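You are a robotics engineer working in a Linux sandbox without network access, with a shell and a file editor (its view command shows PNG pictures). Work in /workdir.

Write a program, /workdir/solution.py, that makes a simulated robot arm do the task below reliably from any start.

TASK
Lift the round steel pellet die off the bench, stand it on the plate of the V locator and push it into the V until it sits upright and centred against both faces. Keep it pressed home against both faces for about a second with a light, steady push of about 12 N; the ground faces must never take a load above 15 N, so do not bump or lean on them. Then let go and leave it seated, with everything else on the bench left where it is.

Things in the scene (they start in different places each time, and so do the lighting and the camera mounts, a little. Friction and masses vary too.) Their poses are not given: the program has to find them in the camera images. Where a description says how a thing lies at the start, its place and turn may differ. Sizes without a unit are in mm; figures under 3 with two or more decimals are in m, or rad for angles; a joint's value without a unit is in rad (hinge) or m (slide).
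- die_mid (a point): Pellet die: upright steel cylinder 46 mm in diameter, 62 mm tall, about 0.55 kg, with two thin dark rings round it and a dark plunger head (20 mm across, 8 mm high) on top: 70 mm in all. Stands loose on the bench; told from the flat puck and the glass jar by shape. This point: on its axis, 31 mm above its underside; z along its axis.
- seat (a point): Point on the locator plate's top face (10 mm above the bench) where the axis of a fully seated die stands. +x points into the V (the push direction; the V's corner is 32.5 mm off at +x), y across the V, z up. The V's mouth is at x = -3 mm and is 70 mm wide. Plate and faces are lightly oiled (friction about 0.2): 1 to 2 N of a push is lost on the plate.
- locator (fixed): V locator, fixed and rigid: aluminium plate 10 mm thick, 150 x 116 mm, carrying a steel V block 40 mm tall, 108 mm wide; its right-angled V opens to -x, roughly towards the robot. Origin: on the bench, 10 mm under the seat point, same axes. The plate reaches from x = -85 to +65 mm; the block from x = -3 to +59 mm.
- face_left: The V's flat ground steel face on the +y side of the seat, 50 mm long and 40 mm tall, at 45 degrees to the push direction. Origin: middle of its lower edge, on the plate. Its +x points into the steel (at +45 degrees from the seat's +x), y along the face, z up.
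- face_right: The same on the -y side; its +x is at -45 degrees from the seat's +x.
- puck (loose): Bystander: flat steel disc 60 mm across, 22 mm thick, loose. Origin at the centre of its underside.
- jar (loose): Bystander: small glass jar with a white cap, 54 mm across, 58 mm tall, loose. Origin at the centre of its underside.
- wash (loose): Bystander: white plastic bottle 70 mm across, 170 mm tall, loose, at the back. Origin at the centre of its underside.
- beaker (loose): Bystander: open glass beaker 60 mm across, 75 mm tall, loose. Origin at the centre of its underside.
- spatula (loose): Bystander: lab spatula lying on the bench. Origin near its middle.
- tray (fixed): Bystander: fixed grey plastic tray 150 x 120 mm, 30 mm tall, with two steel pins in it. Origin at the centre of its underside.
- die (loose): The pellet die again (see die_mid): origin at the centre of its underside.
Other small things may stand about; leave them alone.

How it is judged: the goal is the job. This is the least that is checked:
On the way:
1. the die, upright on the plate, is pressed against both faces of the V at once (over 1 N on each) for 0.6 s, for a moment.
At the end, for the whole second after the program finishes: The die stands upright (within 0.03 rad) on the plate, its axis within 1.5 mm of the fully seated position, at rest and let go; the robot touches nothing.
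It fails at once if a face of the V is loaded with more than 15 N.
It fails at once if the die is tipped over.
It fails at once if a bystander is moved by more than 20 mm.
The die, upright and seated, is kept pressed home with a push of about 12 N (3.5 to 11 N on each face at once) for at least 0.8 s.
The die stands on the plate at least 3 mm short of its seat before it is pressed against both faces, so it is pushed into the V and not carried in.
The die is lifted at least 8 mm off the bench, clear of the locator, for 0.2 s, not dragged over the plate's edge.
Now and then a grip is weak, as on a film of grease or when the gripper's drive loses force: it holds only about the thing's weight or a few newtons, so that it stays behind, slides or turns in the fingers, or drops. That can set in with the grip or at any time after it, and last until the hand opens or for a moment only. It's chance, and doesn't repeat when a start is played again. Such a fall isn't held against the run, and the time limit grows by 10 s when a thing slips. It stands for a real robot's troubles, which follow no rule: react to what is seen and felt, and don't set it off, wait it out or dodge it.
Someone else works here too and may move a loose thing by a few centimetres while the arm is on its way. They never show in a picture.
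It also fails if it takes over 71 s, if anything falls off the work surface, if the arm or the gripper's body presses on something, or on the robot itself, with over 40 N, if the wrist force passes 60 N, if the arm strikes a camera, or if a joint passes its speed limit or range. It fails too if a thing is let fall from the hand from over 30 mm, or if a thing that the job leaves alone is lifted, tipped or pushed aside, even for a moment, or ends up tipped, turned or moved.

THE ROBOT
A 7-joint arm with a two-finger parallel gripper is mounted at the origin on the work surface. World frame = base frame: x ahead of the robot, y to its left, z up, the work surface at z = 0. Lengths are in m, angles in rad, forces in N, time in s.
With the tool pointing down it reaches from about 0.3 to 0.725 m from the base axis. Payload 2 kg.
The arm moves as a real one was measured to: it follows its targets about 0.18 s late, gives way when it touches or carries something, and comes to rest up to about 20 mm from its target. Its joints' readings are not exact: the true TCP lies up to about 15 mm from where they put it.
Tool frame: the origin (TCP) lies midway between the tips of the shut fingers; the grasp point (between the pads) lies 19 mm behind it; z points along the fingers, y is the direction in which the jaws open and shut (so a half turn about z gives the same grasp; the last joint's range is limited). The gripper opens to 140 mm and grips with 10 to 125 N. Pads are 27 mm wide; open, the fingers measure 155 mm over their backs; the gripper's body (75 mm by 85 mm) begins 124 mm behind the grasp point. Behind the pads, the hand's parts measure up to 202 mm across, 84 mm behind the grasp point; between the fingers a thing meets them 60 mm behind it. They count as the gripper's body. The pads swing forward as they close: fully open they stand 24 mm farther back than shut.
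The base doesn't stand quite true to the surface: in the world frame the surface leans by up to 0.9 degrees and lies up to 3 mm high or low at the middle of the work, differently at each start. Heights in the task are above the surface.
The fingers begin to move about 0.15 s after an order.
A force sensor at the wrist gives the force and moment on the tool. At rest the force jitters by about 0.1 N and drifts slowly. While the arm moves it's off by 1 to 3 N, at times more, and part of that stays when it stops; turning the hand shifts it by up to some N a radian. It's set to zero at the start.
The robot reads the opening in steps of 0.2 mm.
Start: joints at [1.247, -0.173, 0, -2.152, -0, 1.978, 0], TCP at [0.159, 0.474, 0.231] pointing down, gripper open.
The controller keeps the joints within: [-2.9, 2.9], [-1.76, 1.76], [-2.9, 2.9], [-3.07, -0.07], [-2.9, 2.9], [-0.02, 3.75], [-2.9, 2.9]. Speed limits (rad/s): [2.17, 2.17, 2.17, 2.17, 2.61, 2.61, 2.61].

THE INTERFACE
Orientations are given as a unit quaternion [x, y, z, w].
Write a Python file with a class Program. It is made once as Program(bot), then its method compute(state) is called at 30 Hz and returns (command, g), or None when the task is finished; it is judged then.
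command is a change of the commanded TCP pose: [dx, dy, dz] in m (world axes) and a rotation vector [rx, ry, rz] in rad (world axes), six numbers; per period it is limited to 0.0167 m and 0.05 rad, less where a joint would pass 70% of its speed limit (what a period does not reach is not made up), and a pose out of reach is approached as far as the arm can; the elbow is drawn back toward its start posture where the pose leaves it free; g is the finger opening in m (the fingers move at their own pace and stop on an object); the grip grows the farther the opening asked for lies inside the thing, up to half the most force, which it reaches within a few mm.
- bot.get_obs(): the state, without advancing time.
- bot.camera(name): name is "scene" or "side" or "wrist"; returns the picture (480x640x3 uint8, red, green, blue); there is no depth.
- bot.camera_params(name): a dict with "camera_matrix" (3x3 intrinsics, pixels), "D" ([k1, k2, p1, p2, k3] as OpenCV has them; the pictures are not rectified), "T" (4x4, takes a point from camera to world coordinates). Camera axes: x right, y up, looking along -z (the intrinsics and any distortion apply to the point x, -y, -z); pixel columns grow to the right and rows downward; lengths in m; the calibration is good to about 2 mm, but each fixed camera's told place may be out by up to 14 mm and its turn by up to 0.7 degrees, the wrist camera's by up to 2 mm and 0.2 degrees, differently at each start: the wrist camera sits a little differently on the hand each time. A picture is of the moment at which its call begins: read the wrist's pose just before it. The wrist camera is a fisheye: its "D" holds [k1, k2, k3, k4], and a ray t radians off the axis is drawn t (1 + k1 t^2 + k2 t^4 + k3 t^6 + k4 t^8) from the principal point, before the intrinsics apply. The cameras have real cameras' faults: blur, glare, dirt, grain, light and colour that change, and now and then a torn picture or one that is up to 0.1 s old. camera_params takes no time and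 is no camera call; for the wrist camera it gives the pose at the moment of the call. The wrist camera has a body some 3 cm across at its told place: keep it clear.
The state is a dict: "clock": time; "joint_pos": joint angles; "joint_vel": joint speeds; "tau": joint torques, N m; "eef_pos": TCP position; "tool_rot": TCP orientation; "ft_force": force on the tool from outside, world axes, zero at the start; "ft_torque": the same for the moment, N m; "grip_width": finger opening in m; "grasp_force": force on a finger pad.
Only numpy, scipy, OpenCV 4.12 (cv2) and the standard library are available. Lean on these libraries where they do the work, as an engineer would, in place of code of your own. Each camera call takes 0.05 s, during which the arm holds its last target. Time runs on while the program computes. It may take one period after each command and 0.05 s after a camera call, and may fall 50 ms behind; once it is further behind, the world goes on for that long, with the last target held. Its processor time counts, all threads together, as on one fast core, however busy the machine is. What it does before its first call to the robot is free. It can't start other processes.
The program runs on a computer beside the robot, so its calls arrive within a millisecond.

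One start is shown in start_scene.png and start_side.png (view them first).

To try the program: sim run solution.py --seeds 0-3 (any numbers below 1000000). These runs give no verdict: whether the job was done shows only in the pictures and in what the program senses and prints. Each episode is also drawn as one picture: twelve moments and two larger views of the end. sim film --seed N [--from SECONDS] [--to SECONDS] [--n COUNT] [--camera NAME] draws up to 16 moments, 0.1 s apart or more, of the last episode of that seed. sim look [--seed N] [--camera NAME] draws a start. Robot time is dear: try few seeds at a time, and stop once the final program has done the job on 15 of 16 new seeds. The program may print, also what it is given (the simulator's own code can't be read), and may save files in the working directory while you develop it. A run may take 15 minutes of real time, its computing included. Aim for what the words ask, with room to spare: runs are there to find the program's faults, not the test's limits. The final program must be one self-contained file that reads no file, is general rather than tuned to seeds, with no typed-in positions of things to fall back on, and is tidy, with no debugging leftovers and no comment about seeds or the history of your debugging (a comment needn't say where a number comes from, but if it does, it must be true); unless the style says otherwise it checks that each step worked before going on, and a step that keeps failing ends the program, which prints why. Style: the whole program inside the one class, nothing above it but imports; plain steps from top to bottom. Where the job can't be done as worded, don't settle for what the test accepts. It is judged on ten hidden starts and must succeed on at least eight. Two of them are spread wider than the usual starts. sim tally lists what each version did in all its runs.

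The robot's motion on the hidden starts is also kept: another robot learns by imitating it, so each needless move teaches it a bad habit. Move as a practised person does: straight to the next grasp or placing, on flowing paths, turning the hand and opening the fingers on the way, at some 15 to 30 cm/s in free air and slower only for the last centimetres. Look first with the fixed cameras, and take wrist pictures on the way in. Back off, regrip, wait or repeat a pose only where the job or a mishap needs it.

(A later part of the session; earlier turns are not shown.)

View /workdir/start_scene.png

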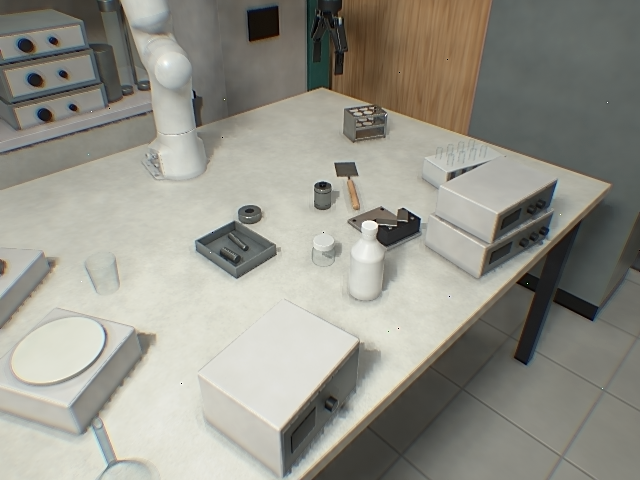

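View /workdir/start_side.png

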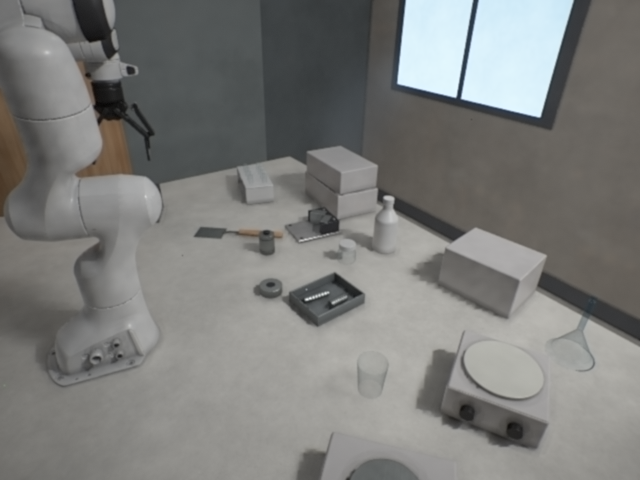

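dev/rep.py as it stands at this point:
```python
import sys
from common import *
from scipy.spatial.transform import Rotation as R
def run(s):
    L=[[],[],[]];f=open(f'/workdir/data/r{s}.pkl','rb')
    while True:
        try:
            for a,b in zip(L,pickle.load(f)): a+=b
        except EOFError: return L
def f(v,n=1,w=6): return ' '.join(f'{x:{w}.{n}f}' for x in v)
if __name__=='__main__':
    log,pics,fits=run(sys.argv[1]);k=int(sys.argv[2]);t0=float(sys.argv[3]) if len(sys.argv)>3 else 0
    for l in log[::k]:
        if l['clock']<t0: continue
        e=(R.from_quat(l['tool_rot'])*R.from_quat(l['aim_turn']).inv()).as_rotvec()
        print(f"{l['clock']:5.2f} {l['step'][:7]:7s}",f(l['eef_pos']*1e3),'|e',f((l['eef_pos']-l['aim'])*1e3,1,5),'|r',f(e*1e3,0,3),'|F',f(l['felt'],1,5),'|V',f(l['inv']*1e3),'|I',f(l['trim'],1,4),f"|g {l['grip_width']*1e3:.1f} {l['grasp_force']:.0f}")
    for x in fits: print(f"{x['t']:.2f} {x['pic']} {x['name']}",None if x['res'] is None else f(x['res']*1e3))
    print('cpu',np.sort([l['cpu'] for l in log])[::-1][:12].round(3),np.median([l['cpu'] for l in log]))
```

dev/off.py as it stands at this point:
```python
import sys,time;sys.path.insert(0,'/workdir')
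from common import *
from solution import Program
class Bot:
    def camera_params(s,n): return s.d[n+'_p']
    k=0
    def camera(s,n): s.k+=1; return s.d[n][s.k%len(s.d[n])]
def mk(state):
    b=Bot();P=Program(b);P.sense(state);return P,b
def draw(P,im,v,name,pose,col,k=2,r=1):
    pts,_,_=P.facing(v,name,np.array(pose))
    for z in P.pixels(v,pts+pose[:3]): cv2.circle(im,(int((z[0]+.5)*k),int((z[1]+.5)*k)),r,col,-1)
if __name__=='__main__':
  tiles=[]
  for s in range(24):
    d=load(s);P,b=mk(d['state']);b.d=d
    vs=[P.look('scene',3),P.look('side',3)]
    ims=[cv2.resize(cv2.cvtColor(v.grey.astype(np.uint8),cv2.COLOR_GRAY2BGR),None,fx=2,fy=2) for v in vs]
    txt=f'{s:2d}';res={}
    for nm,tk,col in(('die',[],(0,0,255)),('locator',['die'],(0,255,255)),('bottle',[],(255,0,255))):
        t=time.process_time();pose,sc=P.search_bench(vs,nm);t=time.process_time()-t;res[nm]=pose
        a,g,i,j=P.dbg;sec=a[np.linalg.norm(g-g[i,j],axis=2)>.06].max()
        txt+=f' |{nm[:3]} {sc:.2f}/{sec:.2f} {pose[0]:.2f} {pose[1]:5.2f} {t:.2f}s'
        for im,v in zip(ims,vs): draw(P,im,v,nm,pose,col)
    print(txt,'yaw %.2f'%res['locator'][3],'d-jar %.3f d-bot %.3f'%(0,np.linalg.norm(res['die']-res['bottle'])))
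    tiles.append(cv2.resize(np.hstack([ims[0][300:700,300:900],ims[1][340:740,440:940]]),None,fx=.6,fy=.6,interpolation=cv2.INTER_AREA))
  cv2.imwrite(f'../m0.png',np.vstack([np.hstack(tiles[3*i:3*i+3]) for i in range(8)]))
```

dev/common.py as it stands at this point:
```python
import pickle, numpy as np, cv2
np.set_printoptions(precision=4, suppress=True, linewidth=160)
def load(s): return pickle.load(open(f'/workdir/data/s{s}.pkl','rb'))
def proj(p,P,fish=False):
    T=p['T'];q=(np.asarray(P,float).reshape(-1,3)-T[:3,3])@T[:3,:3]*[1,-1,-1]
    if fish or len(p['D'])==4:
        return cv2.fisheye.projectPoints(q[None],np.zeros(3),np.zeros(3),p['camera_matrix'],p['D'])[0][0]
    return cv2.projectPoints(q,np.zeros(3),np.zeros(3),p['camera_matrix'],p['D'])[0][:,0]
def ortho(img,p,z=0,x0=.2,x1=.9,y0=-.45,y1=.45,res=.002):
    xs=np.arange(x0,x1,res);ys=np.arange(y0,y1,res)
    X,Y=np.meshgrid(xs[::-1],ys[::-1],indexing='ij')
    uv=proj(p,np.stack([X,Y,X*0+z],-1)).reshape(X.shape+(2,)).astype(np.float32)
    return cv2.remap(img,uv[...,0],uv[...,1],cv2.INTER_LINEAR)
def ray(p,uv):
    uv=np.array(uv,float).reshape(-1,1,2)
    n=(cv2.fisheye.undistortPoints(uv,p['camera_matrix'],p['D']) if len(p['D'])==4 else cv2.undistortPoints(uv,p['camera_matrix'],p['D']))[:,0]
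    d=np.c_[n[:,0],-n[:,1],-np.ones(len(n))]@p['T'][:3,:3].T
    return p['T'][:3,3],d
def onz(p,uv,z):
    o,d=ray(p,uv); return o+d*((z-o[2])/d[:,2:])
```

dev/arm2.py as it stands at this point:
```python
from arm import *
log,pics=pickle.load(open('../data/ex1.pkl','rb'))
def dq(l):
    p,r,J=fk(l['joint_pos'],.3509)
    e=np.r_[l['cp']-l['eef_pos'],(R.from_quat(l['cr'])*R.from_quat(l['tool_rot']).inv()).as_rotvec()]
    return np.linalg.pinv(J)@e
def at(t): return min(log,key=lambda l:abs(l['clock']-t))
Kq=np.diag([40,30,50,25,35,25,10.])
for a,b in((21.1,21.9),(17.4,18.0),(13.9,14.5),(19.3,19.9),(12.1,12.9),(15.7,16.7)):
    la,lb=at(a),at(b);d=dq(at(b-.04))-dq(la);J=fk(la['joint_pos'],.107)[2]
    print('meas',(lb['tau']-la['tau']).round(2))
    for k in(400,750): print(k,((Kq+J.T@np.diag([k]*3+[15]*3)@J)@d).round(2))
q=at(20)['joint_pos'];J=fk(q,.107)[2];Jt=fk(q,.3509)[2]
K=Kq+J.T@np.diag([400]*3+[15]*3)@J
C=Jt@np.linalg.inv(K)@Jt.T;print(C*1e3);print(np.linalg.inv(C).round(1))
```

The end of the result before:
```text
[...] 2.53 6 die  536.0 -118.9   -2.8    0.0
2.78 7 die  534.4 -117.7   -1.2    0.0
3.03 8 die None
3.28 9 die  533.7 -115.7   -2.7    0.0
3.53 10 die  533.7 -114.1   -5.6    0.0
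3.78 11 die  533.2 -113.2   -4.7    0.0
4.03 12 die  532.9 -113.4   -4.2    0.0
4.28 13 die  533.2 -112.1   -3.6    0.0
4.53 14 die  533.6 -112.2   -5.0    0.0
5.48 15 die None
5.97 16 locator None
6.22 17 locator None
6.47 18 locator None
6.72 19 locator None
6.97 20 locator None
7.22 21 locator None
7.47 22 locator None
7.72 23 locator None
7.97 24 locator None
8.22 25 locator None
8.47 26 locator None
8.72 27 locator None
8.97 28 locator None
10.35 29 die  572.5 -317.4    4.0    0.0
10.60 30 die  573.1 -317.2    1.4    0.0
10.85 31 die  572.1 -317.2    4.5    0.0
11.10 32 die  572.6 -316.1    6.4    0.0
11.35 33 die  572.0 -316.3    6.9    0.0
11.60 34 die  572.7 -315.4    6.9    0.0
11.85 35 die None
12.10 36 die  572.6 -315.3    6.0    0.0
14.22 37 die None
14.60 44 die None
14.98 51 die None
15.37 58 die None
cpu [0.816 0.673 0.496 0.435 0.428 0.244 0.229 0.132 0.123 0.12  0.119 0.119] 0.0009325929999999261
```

```bash
cd /workdir/dev; cat > vis.py <<'E'
import sys
from rep import *
from off import mk,draw
def redo(pics,x,guess=None,reach=None):
    pc=pics[x['pic']];P,b=mk(pc['state']);b.d={'wrist':[pc['im']],'wrist_p':pc['p']}
    v=P.look('wrist')
    if x['name']=='locator' and pc['state']['grip_width']<.05: P.hide_die(v,P.tcp+P.turn.apply(x['in_hand']))
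    r=P.locate(v,x['name'],x['guess'] if guess is None else guess,reach or x['reach'])
    return P,v,r
if __name__=='__main__':
    log,pics,fits=run(sys.argv[1]);sel=[int(a) for a in sys.argv[2:]];T=[]
    for x in fits:
        if x['pic']>=len(pics) or pics[x['pic']]['name']!='wrist': continue
        P,v,r=redo(pics,x);print(x['pic'],x['name'],f(P.dbg[0]*1e3),f(P.dbg[1:],2),r is not None)
        if x['pic'] in sel:
            g=v.grey/np.percentile(v.grey,98)*230
            im=cv2.cvtColor(np.clip(g,0,255).astype(np.uint8),cv2.COLOR_GRAY2BGR);im[(v.edges==0).all(2)]+=np.uint8([60,0,0])
            k=2 if x['name']=='locator' else 4
            im=cv2.resize(im,None,fx=k,fy=k,interpolation=cv2.INTER_CUBIC);draw(P,im,v,x['name']+', close',P.dbg[0],(0,0,255),k)
            c=(P.pixels(v,P.dbg[0][:3]+[-.01*(k==2),0,.03])*k).astype(int)
            T.append(cv2.getRectSubPix(im,(640,640),(float(c[0]),float(c[1]))))
    while len(T)%3: T.append(T[0]*0)
    if T: cv2.imwrite('../m0.png',np.vstack([np.hstack(T[i:i+3]) for i in range(0,len(T),3)]))
E
python3 vis.py 5 8 11 14 15 16 18 19 22 36
```

View /workdir/m0.png

```text
6 die  536.0 -118.9   -2.8    0.0   0.65   0.56 True
7 die  534.4 -117.7   -1.2    0.0   0.49   0.35 True
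8 die  533.1 -116.0    1.7    0.0   0.37   0.30 False
9 die  533.7 -115.7   -2.7    0.0   0.46   0.46 True
10 die  533.7 -114.1   -5.6    0.0   0.76   0.58 True
11 die  533.2 -113.2   -4.7    0.0   0.68   0.62 True
12 die  532.9 -113.4   -4.2    0.0   0.66   0.53 True
13 die  533.2 -112.1   -3.6    0.0   0.49   0.48 True
14 die  533.6 -112.2   -5.0    0.0   0.52   0.41 True
15 die  541.6 -119.1   10.8    0.0   0.28   0.20 False
16 locator  592.0 -307.9   18.8  107.7   0.24   0.28 False
17 locator  594.0 -311.2   15.3   89.5   0.18   0.22 False
18 locator  592.4 -310.1   12.2  103.2   0.28   0.26 False
19 locator  593.0 -311.4   10.5  102.9   0.27   0.21 False
20 locator  595.5 -313.2   -0.0   64.4   0.22   0.21 False
21 locator  595.5 -313.0   -0.3   66.6   0.20   0.20 False
22 locator  596.0 -311.9    0.3   74.2   0.20   0.20 False
23 locator  595.5 -313.2    1.4   68.9   0.21   0.20 False
24 locator  596.0 -312.6    0.6   69.6   0.18   0.21 False
25 locator  595.5 -312.6    0.9   71.8   0.23   0.20 False
26 locator  595.5 -313.1    1.6   70.7   0.18   0.20 False
27 locator  595.3 -313.3    8.9   91.3   0.16   0.21 False
28 locator  595.4 -313.0    1.2   70.8   0.20   0.20 False
29 die  572.5 -317.4    4.0    0.0   0.65   0.53 True
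30 die  573.1 -317.2    1.4    0.0   0.67   0.59 True
31 die  572.1 -317.2    4.5    0.0   0.64   0.51 True
32 die  572.6 -316.1    6.4    0.0   0.53   0.48 True
33 die  572.0 -316.3    6.9    0.0   0.62   0.49 True
34 die  572.7 -315.4    6.9    0.0   0.46   0.44 True
35 die  572.6 -315.3    8.2    0.0   0.39   0.37 False
36 die  572.6 -315.3    6.0    0.0   0.57   0.45 True
37 die  631.2 -275.1  -37.6    0.0   0.13   0.18 False
44 die  551.3 -383.7   -7.1    0.0   0.23   0.19 False
51 die  535.9 -385.0   25.2    0.0   0.28   0.21 False
58 die  623.5 -281.5  -23.3    0.0   0.18   0.19 False
```

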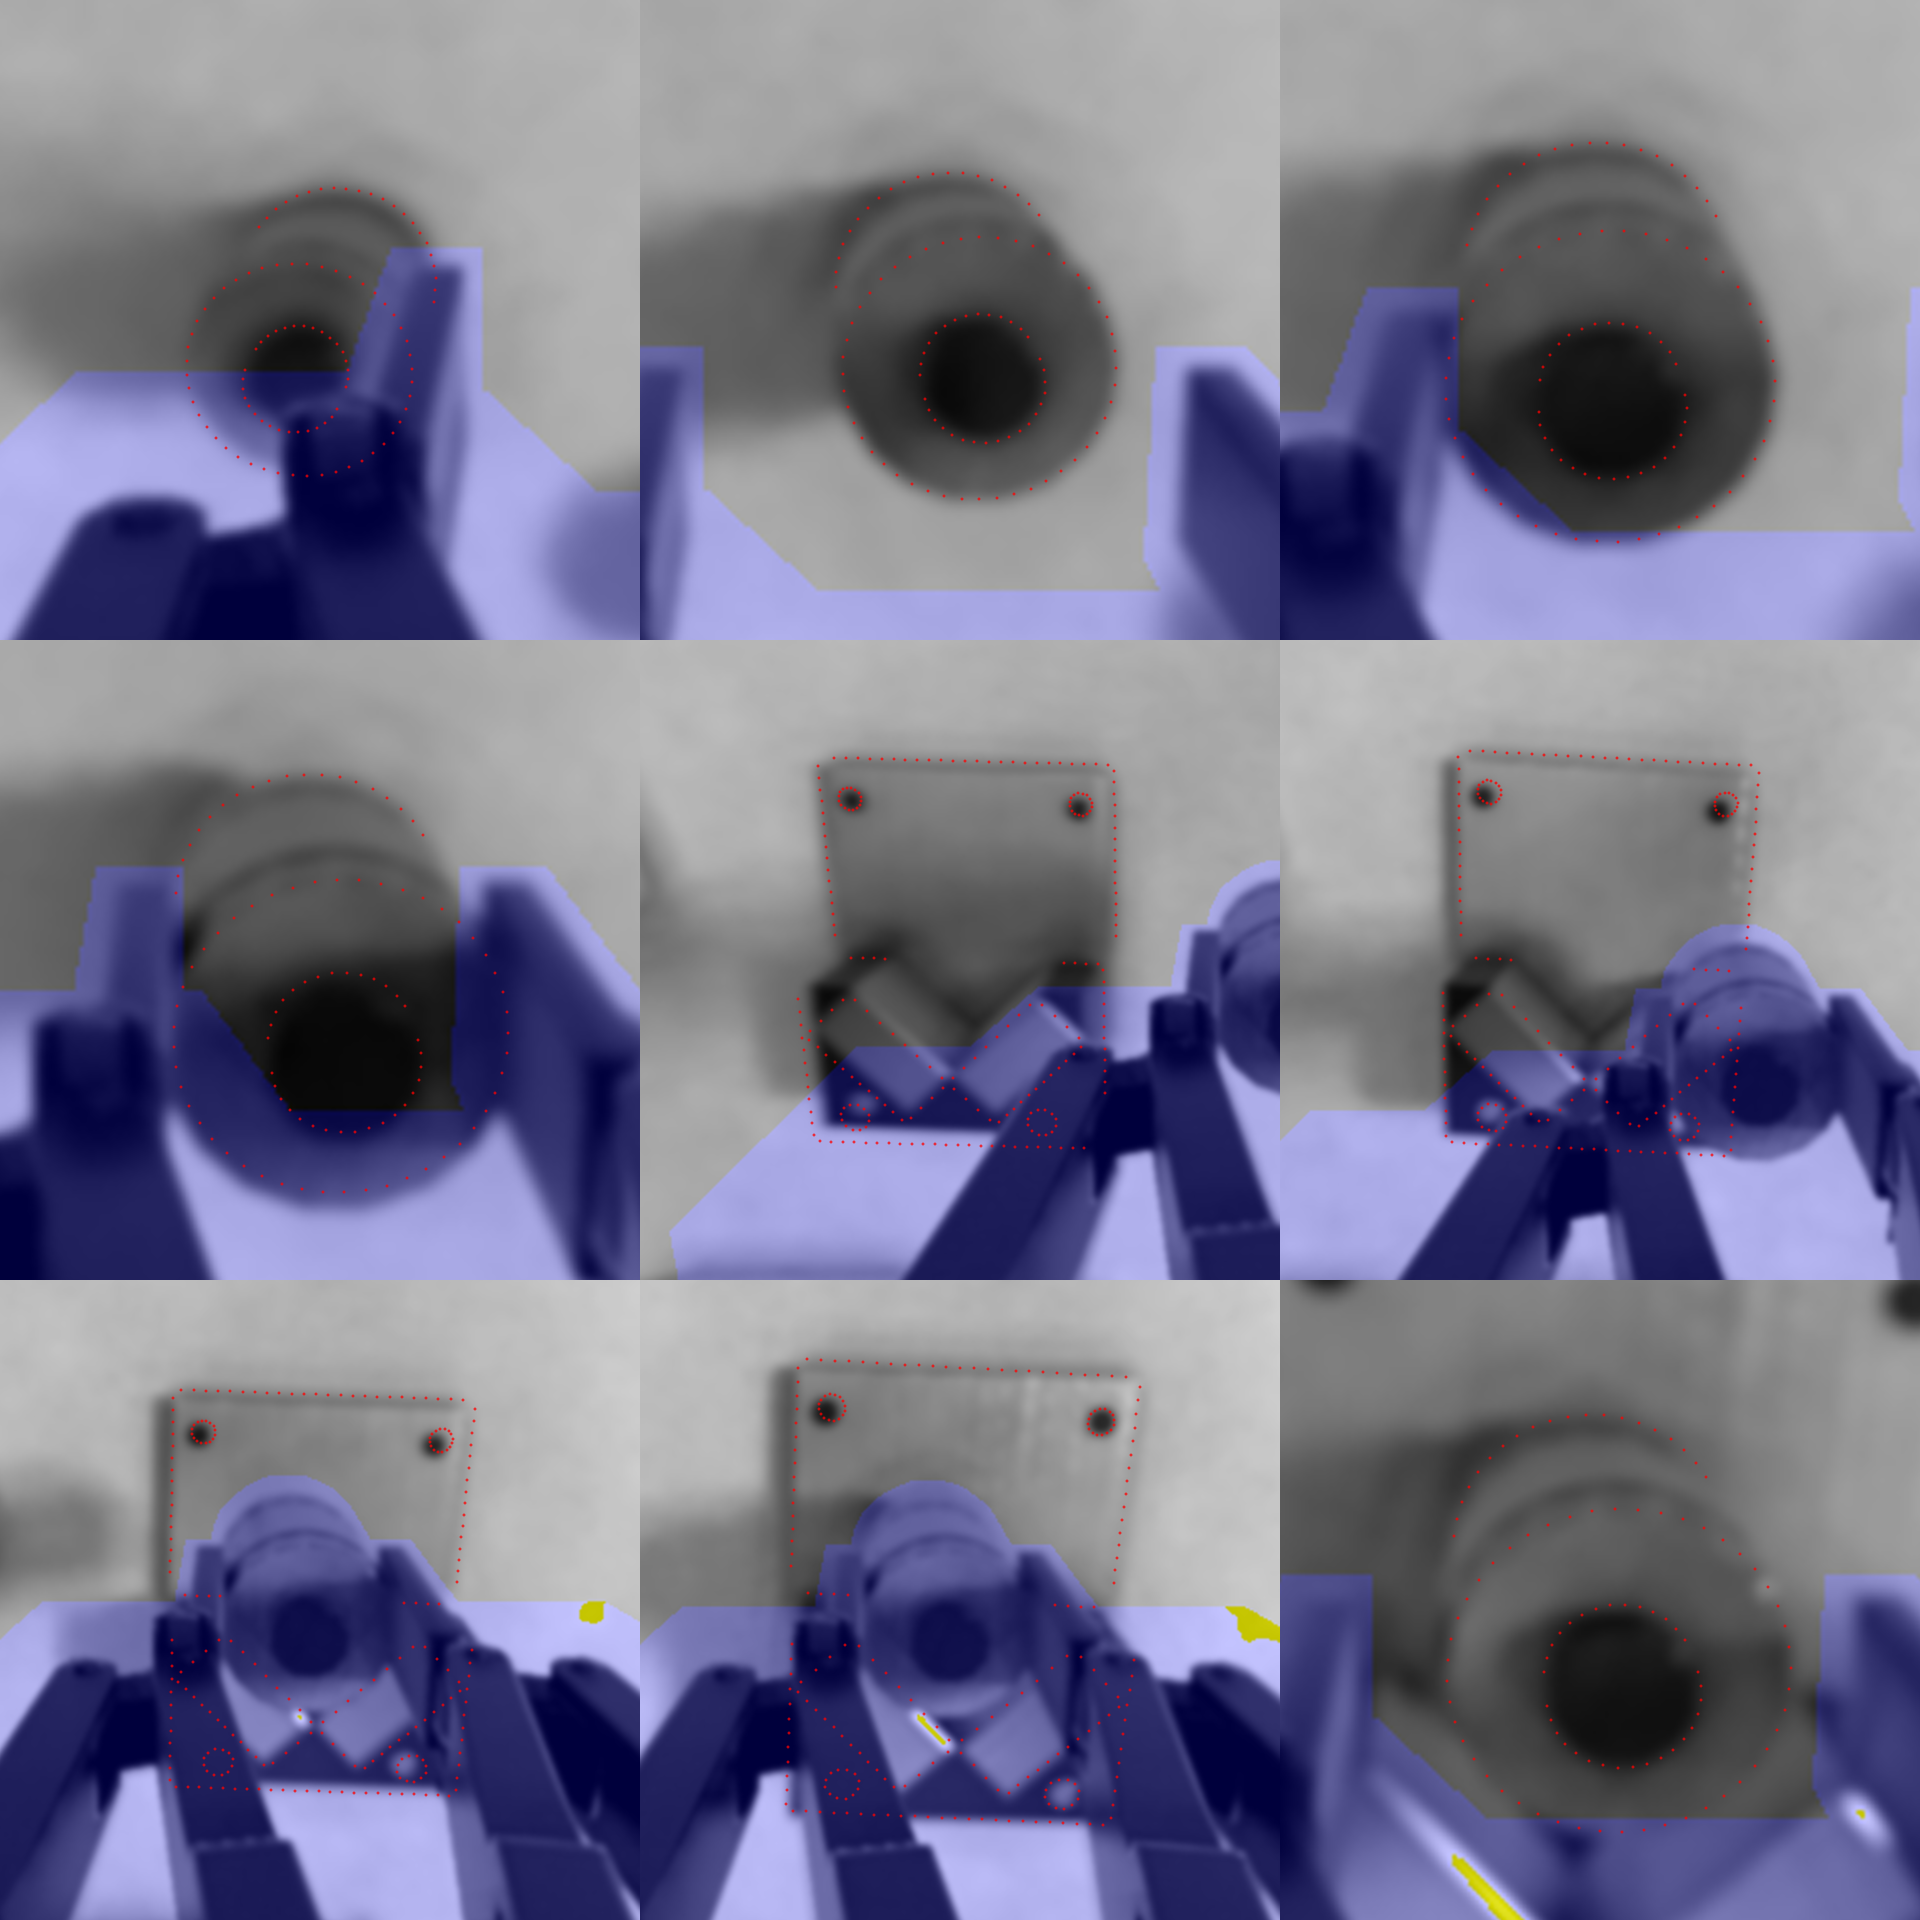

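```bash
cd /workdir/dev; cat > dyn.py <<'E'
from common import *
from scipy.spatial.transform import Rotation as R
A=[0,0,0,.0825,-.0825,0,.088];Dd=[.333,0,.316,0,.384,0,0];AL=np.array([0,-1,1,1,-1,1,1])*np.pi/2
MS=[4.97,.647,3.23,3.59,1.226,1.667,.735,1.3]
CO=np.array([(.0039,.002,-.0476),(-.003,-.0287,.0035),(.0275,.039,-.0665),(-.053,.104,.027),(-.012,.041,-.038),(.06,-.014,-.0105),(.0105,-.004,.0616),(0,0,.19)])
IN=np.array([(.70,.707,.009),(.008,.028,.026),(.037,.036,.011),(.026,.0196,.028),(.0355,.029,.0086),(.002,.0044,.0054),(.0125,.01,.0048),(.005,.005,.002)])
Q0=np.array([1.247,-.173,0,-2.152,0,1.978,0])
def kin(q,mass=False):
    T=np.eye(4);Ts=[]
    for a,d,al,t in zip(A,Dd,AL,q):
        c,s,ca,sa=np.cos(t),np.sin(t),np.cos(al),np.sin(al)
        T=T@np.array([[c,-s,0,a],[s*ca,c*ca,-sa,-sa*d],[s*sa,c*sa,ca,ca*d],[0,0,0,1]]);Ts.append(T)
    Ts=np.array(Ts);ax=Ts[:,:3,2];o=Ts[:,:3,3]
    jac=lambda p:np.r_[np.cross(ax,p-o).T,ax.T]
    p=o[6]+.3509*ax[6]
    if not mass: return p,T[:3,:3],jac(p)
    M=np.zeros((7,7))
    for i in range(8):
        k=min(i,6);r=Ts[k,:3,:3];J=jac(o[k]+r@CO[i]);J[:,k+1:]=0
        M+=MS[i]*J[:3].T@J[:3]+J[3:].T@(r*IN[i])@r.T@J[3:]
    return p,T[:3,:3],jac(p),jac(o[6]+.107*ax[6]),M
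PAR=dict(delay=.02,arm=.1,kx=400,dx=37,dq=1.,fr=np.array([.8,1.2,.7,1.05,.6,.55,.45]))
class Arm:
    def __init__(s,q,par=PAR):
        s.q=q.copy();s.v=np.zeros(7);s.qc=q.copy();s.par=par;s.t=0;s.hist=[(-9,q.copy())];s.f=np.zeros(7);s.env=None
    def goto(s,p,r):
        for it in range(3):
            pp,rr,J=kin(s.qc);e=np.r_[p-pp,(r*R.from_matrix(rr).inv()).as_rotvec()];Ji=np.linalg.pinv(J)
            s.qc=s.qc+Ji@e+(it==0)*.02*(np.eye(7)-Ji@J)@(Q0-s.qc)
        s.hist.append((s.t,s.qc.copy()))
    def step(s,T):
        P=s.par;n=max(1,round(T/.0042));h=T/n
        for i in range(n):
            if i%4==0:
                p,r,Jt,J,M=kin(s.q,True);q0=s.q.copy();M=M+np.eye(7)*P['arm']
                K=np.diag([40,30,50,25,35,25,10.])+J.T@np.diag([P['kx']]*3+[15]*3)@J
                D=np.diag([4,6,5,5,3,2,1.])*P['dq']+J.T@np.diag([P['dx']]*3+[2]*3)@J
                Ai=np.linalg.inv(M+h*D)
            qc=next(q for t,q in reversed(s.hist) if t<=s.t-P['delay']+1e-9)
            tau=K@(qc-s.q)
            if s.env: d=Jt@(s.q-q0);tau=tau+Jt.T@s.env(p+d[:3],R.from_rotvec(d[3:]).as_matrix()@r,Jt@s.v,h)
            v=Ai@(M@s.v+h*(tau+s.f))
            for _ in range(3):
                for j in range(7):
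                    nf=min(max(s.f[j]-v[j]/(h*Ai[j,j]),-P['fr'][j]),P['fr'][j]);v=v+Ai[:,j]*h*(nf-s.f[j]);s.f[j]=nf
            s.v=v;s.q=s.q+h*v;s.t+=h
def replay(log,par,n0,n1):
    a=Arm(log[n0]['joint_pos'],par);a.t=log[n0]['clock'];E=[]
    for l,m in zip(log[n0:n1],log[n0+1:]):
        gap=m['clock']-l['clock']
        if gap>.04: a.step(gap-1/30)
        a.goto(l['cp'],R.from_quat(l['cr']));a.step(1/30)
        p,r,_=kin(a.q);E.append(np.r_[p-m['eef_pos'],.3*(R.from_matrix(r)*R.from_quat(m['tool_rot']).inv()).as_rotvec()])
    return np.array(E)
if __name__=='__main__':
    log,_=pickle.load(open('../data/ex1.pkl','rb'))
    for ch in [{},dict(delay=0),dict(delay=.04),dict(kx=330),dict(dx=50),dict(dq=1.5),dict(arm=.3),dict(fr=PAR['fr']*.75),dict(fr=PAR['fr']*1.25)]:
        E=replay(log,{**PAR,**ch},0,640);print(ch,(np.sqrt((E[:320]**2).mean(0))*1e3).round(1),(np.sqrt((E[320:]**2).mean(0))*1e3).round(1))
E
OMP_NUM_THREADS=1 python3 dyn.py
python3 - <<'E'
from vis import *
log,pics,fits=run(5);T=[]
for i in (10,22):
    pc=pics[i];P,b=mk(pc['state']);b.d={'wrist':[pc['im']],'wrist_p':pc['p']};v=P.look('wrist')
    im=cv2.resize(cv2.cvtColor(np.clip(255*(v.grey/130)**.6,0,255).astype(np.uint8),cv2.COLOR_GRAY2BGR),None,fx=2,fy=2)
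    for y in range(-100,101,10):
        for d in range(0,150,10):
            z=P.pixels(v,P.tcp+P.turn.apply([-.0135,y/1e3,-d/1e3]))*2
            cv2.circle(im,(int(z[0]),int(z[1])),4 if (y%50==0 and d%50==0) else 2,(0,0,255),-1)
    T.append(im[440:])
cv2.imwrite('../m0.png',np.vstack(T))
E
```

View /workdir/m0.png

```text
{} [5.1 7.9 3.9 3.9 1.2 4.6] [1.1 5.4 3.4 3.2 1.8 2.5]
{'delay': 0} [ 6.4 10.4  4.6  3.9  1.2  6. ] [1.1 5.4 3.4 3.2 1.8 2.6]
{'delay': 0.04} [3.7 5.5 3.3 3.9 1.3 3.4] [1.  5.4 3.3 3.2 1.8 2.5]
{'kx': 330} [4.1 5.9 3.4 4.2 1.5 4.3] [1.2 5.2 3.4 3.1 1.8 2.4]
{'dx': 50} [3.9 5.1 3.7 4.2 1.5 4. ] [1.  5.3 3.6 3.1 1.8 2.5]
{'dq': 1.5} [4.8 5.9 4.2 4.1 1.7 4.3] [1.1 5.4 3.4 3.2 1.9 2.3]
{'arm': 0.3} [4.9 7.9 3.5 4.1 1.6 5.5] [1.2 5.4 3.2 3.1 1.7 2.8]
{'fr': array([0.6   , 0.9   , 0.525 , 0.7875, 0.45  , 0.4125, 0.3375])} [5.5 8.6 4.1 3.9 1.3 5.1] [1.4 6.  3.4 3.4 1.2 3.7]
{'fr': array([1.    , 1.5   , 0.875 , 1.3125, 0.75  , 0.6875, 0.5625])} [4.9 7.2 3.9 3.8 1.5 4.1] [2.1 4.6 3.6 2.7 2.7 1. ]
```

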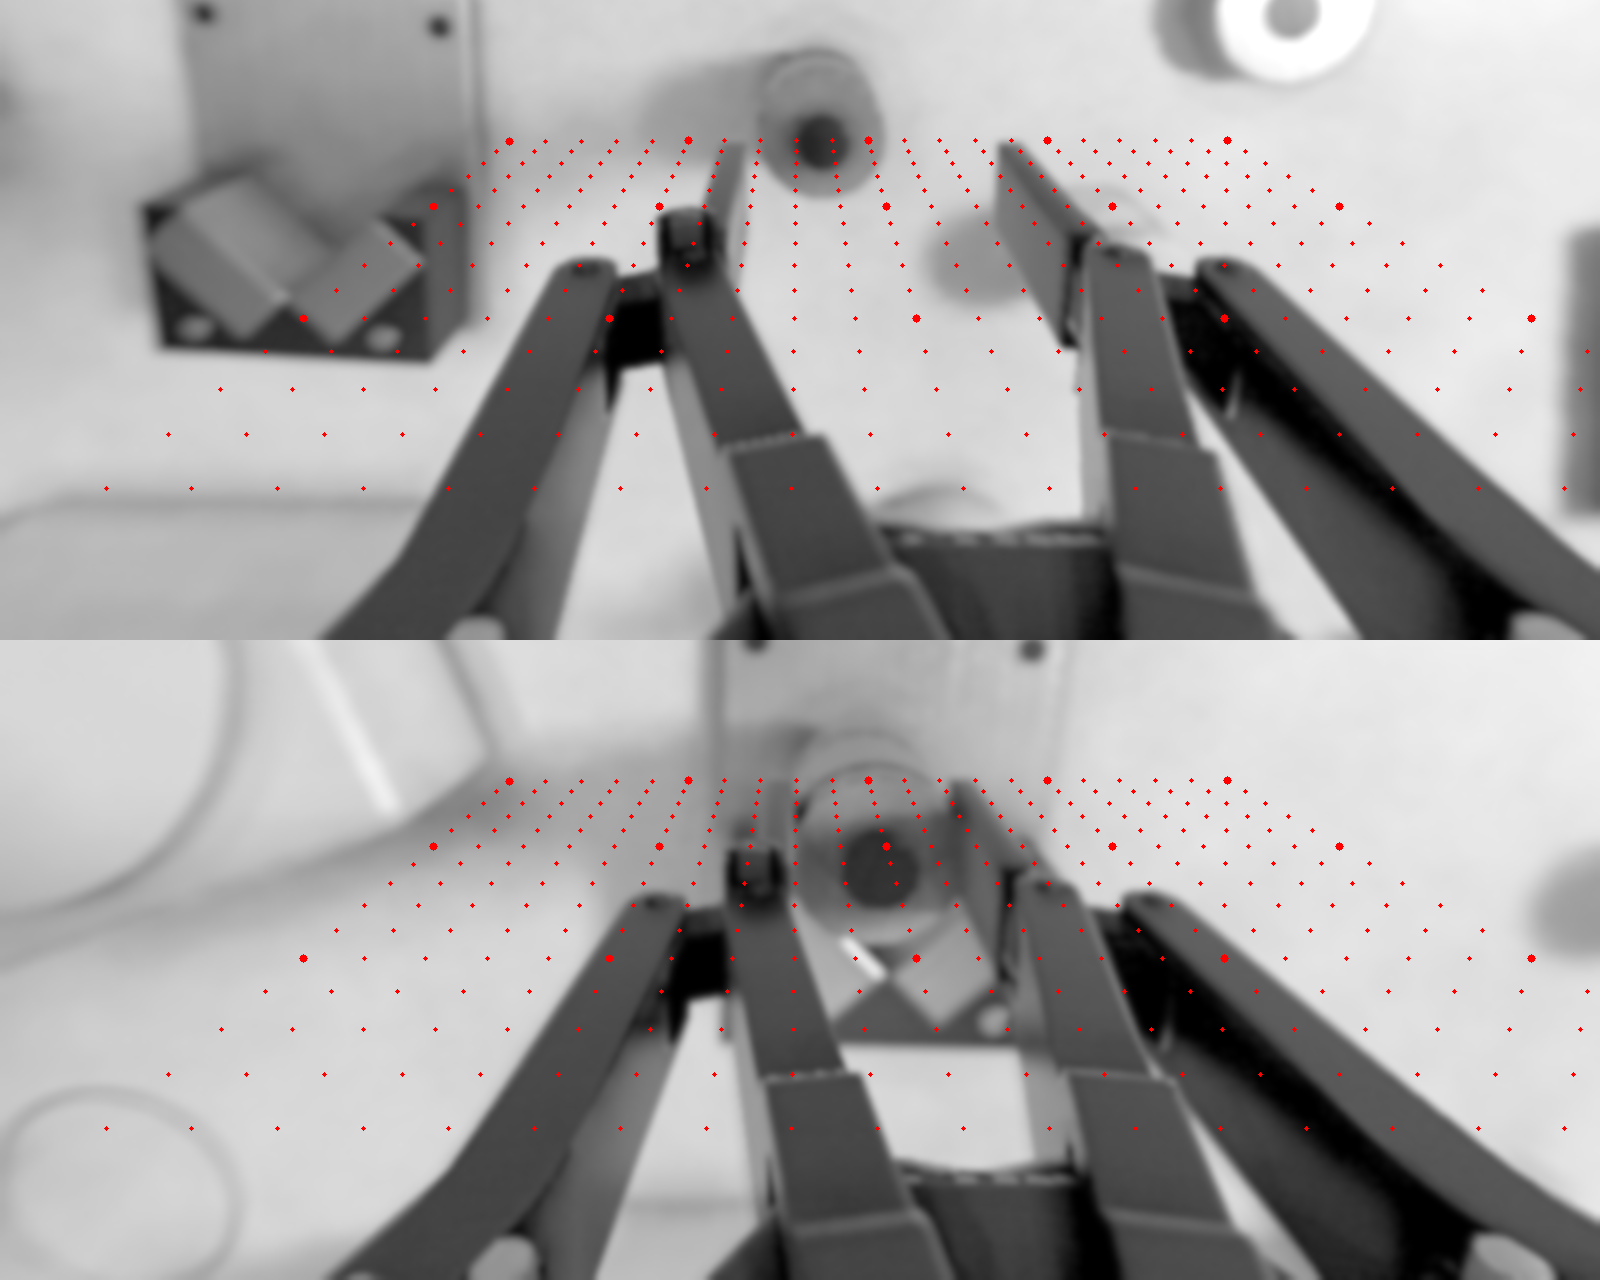

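```bash
cd /workdir/dev; cat > fitdyn.py <<'E'
from dyn import *
from multiprocessing import Pool
log,_=pickle.load(open('../data/ex1.pkl','rb'))
def ev(ch):
    E=replay(log,{**PAR,**ch},0,330);return ch,(np.sqrt((E**2).mean(0))*1e3).round(1),(np.sqrt((np.diff(E,axis=0)**2).mean(0))*3e4).round(1)
with Pool(4) as p:
    for r in p.map(ev,[dict(delay=d,kx=k,dx=x,arm=a) for d in(.04,.06,.08) for k in(330,400) for x in(28,37) for a in(.1,.3)]): print(*r)
E
OMP_NUM_THREADS=1 python3 fitdyn.py
```

```text
{'delay': 0.04, 'kx': 330, 'dx': 28, 'arm': 0.1} [3.7 5.7 3.1 4.  1.3 3.4] [6.1 9.5 6.4 6.6 4.4 7.2]
{'delay': 0.04, 'kx': 330, 'dx': 28, 'arm': 0.3} [3.5 5.7 2.7 4.2 1.5 4.5] [ 6.5  9.8  6.   6.4  5.9 10.2]
{'delay': 0.04, 'kx': 330, 'dx': 37, 'arm': 0.1} [2.8 3.7 3.4 4.2 1.5 3. ] [5.1 6.5 4.6 7.2 4.8 6.7]
{'delay': 0.04, 'kx': 330, 'dx': 37, 'arm': 0.3} [2.7 3.8 2.9 4.4 1.8 4.1] [5.3 7.  4.5 7.  6.  9.5]
{'delay': 0.04, 'kx': 400, 'dx': 28, 'arm': 0.1} [4.6 7.4 3.6 3.7 1.3 3.7] [ 7.4 12.3 10.3  5.9  4.2  7.9]
{'delay': 0.04, 'kx': 400, 'dx': 28, 'arm': 0.3} [4.5 7.4 3.3 3.8 1.6 4.7] [ 8.7 12.3  9.1  5.7  6.5 10.8]
{'delay': 0.04, 'kx': 400, 'dx': 37, 'arm': 0.1} [3.7 5.4 3.3 3.9 1.3 3.3] [5.7 9.  7.5 6.3 3.8 7.3]
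{'delay': 0.04, 'kx': 400, 'dx': 37, 'arm': 0.3} [3.6 5.5 2.9 4.  1.6 4.3] [ 6.8  9.1  6.3  6.   5.9 10.2]
{'delay': 0.06, 'kx': 330, 'dx': 28, 'arm': 0.1} [2.4 3.6 3.1 4.  1.4 2.5] [4.8 7.  4.8 6.7 4.5 6.6]
{'delay': 0.06, 'kx': 330, 'dx': 28, 'arm': 0.3} [2.4 3.7 2.8 4.2 1.6 3.8] [5.7 7.7 6.2 6.5 6.1 9.7]
{'delay': 0.06, 'kx': 330, 'dx': 37, 'arm': 0.1} [1.6 2.4 3.7 4.2 1.6 2.3] [4.2 5.3 5.1 7.2 4.8 6.2]
{'delay': 0.06, 'kx': 330, 'dx': 37, 'arm': 0.3} [1.7 2.5 3.4 4.4 1.8 3.6] [4.8 6.3 6.5 7.1 6.2 9.1]
{'delay': 0.06, 'kx': 400, 'dx': 28, 'arm': 0.1} [3.3 5.  3.1 3.7 1.3 2.6] [6.  9.1 6.9 5.9 4.2 7.2]
{'delay': 0.06, 'kx': 400, 'dx': 28, 'arm': 0.3} [3.3 5.1 2.8 3.8 1.6 3.8] [ 7.8  9.3  6.7  5.8  6.6 10.3]
{'delay': 0.06, 'kx': 400, 'dx': 37, 'arm': 0.1} [2.4 3.3 3.2 3.9 1.3 2.4] [4.3 6.2 4.6 6.3 3.8 6.7]
{'delay': 0.06, 'kx': 400, 'dx': 37, 'arm': 0.3} [2.4 3.4 2.8 4.  1.6 3.6] [6.  6.7 4.7 6.2 6.1 9.7]
{'delay': 0.08, 'kx': 330, 'dx': 28, 'arm': 0.1} [1.4 2.4 3.5 4.  1.4 2.3] [4.3 6.2 6.5 6.9 4.6 6.4]
{'delay': 0.08, 'kx': 330, 'dx': 28, 'arm': 0.3} [1.6 2.6 3.3 4.2 1.6 3.6] [5.6 7.4 8.9 6.8 6.4 9.5]
{'delay': 0.08, 'kx': 330, 'dx': 37, 'arm': 0.1} [1.2 3.2 4.3 4.3 1.6 2.5] [4.1 6.7 8.  7.4 5.  6.2]
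{'delay': 0.08, 'kx': 330, 'dx': 37, 'arm': 0.3} [1.6 3.3 4.1 4.4 1.8 3.6] [ 5.   7.9 10.   7.3  6.5  9. ]
{'delay': 0.08, 'kx': 400, 'dx': 28, 'arm': 0.1} [2.1 3.  3.  3.7 1.3 2.2] [5.  6.8 5.3 6.1 4.3 6.9]
{'delay': 0.08, 'kx': 400, 'dx': 28, 'arm': 0.3} [2.3 3.1 2.9 3.9 1.6 3.5] [ 7.3  7.4  6.6  6.   6.8 10. ]
{'delay': 0.08, 'kx': 400, 'dx': 37, 'arm': 0.1} [1.3 2.1 3.5 3.9 1.3 2.3] [3.5 5.2 4.8 6.5 4.  6.5]
{'delay': 0.08, 'kx': 400, 'dx': 37, 'arm': 0.3} [1.6 2.2 3.2 4.1 1.6 3.5] [5.7 6.1 6.4 6.4 6.3 9.5]
```

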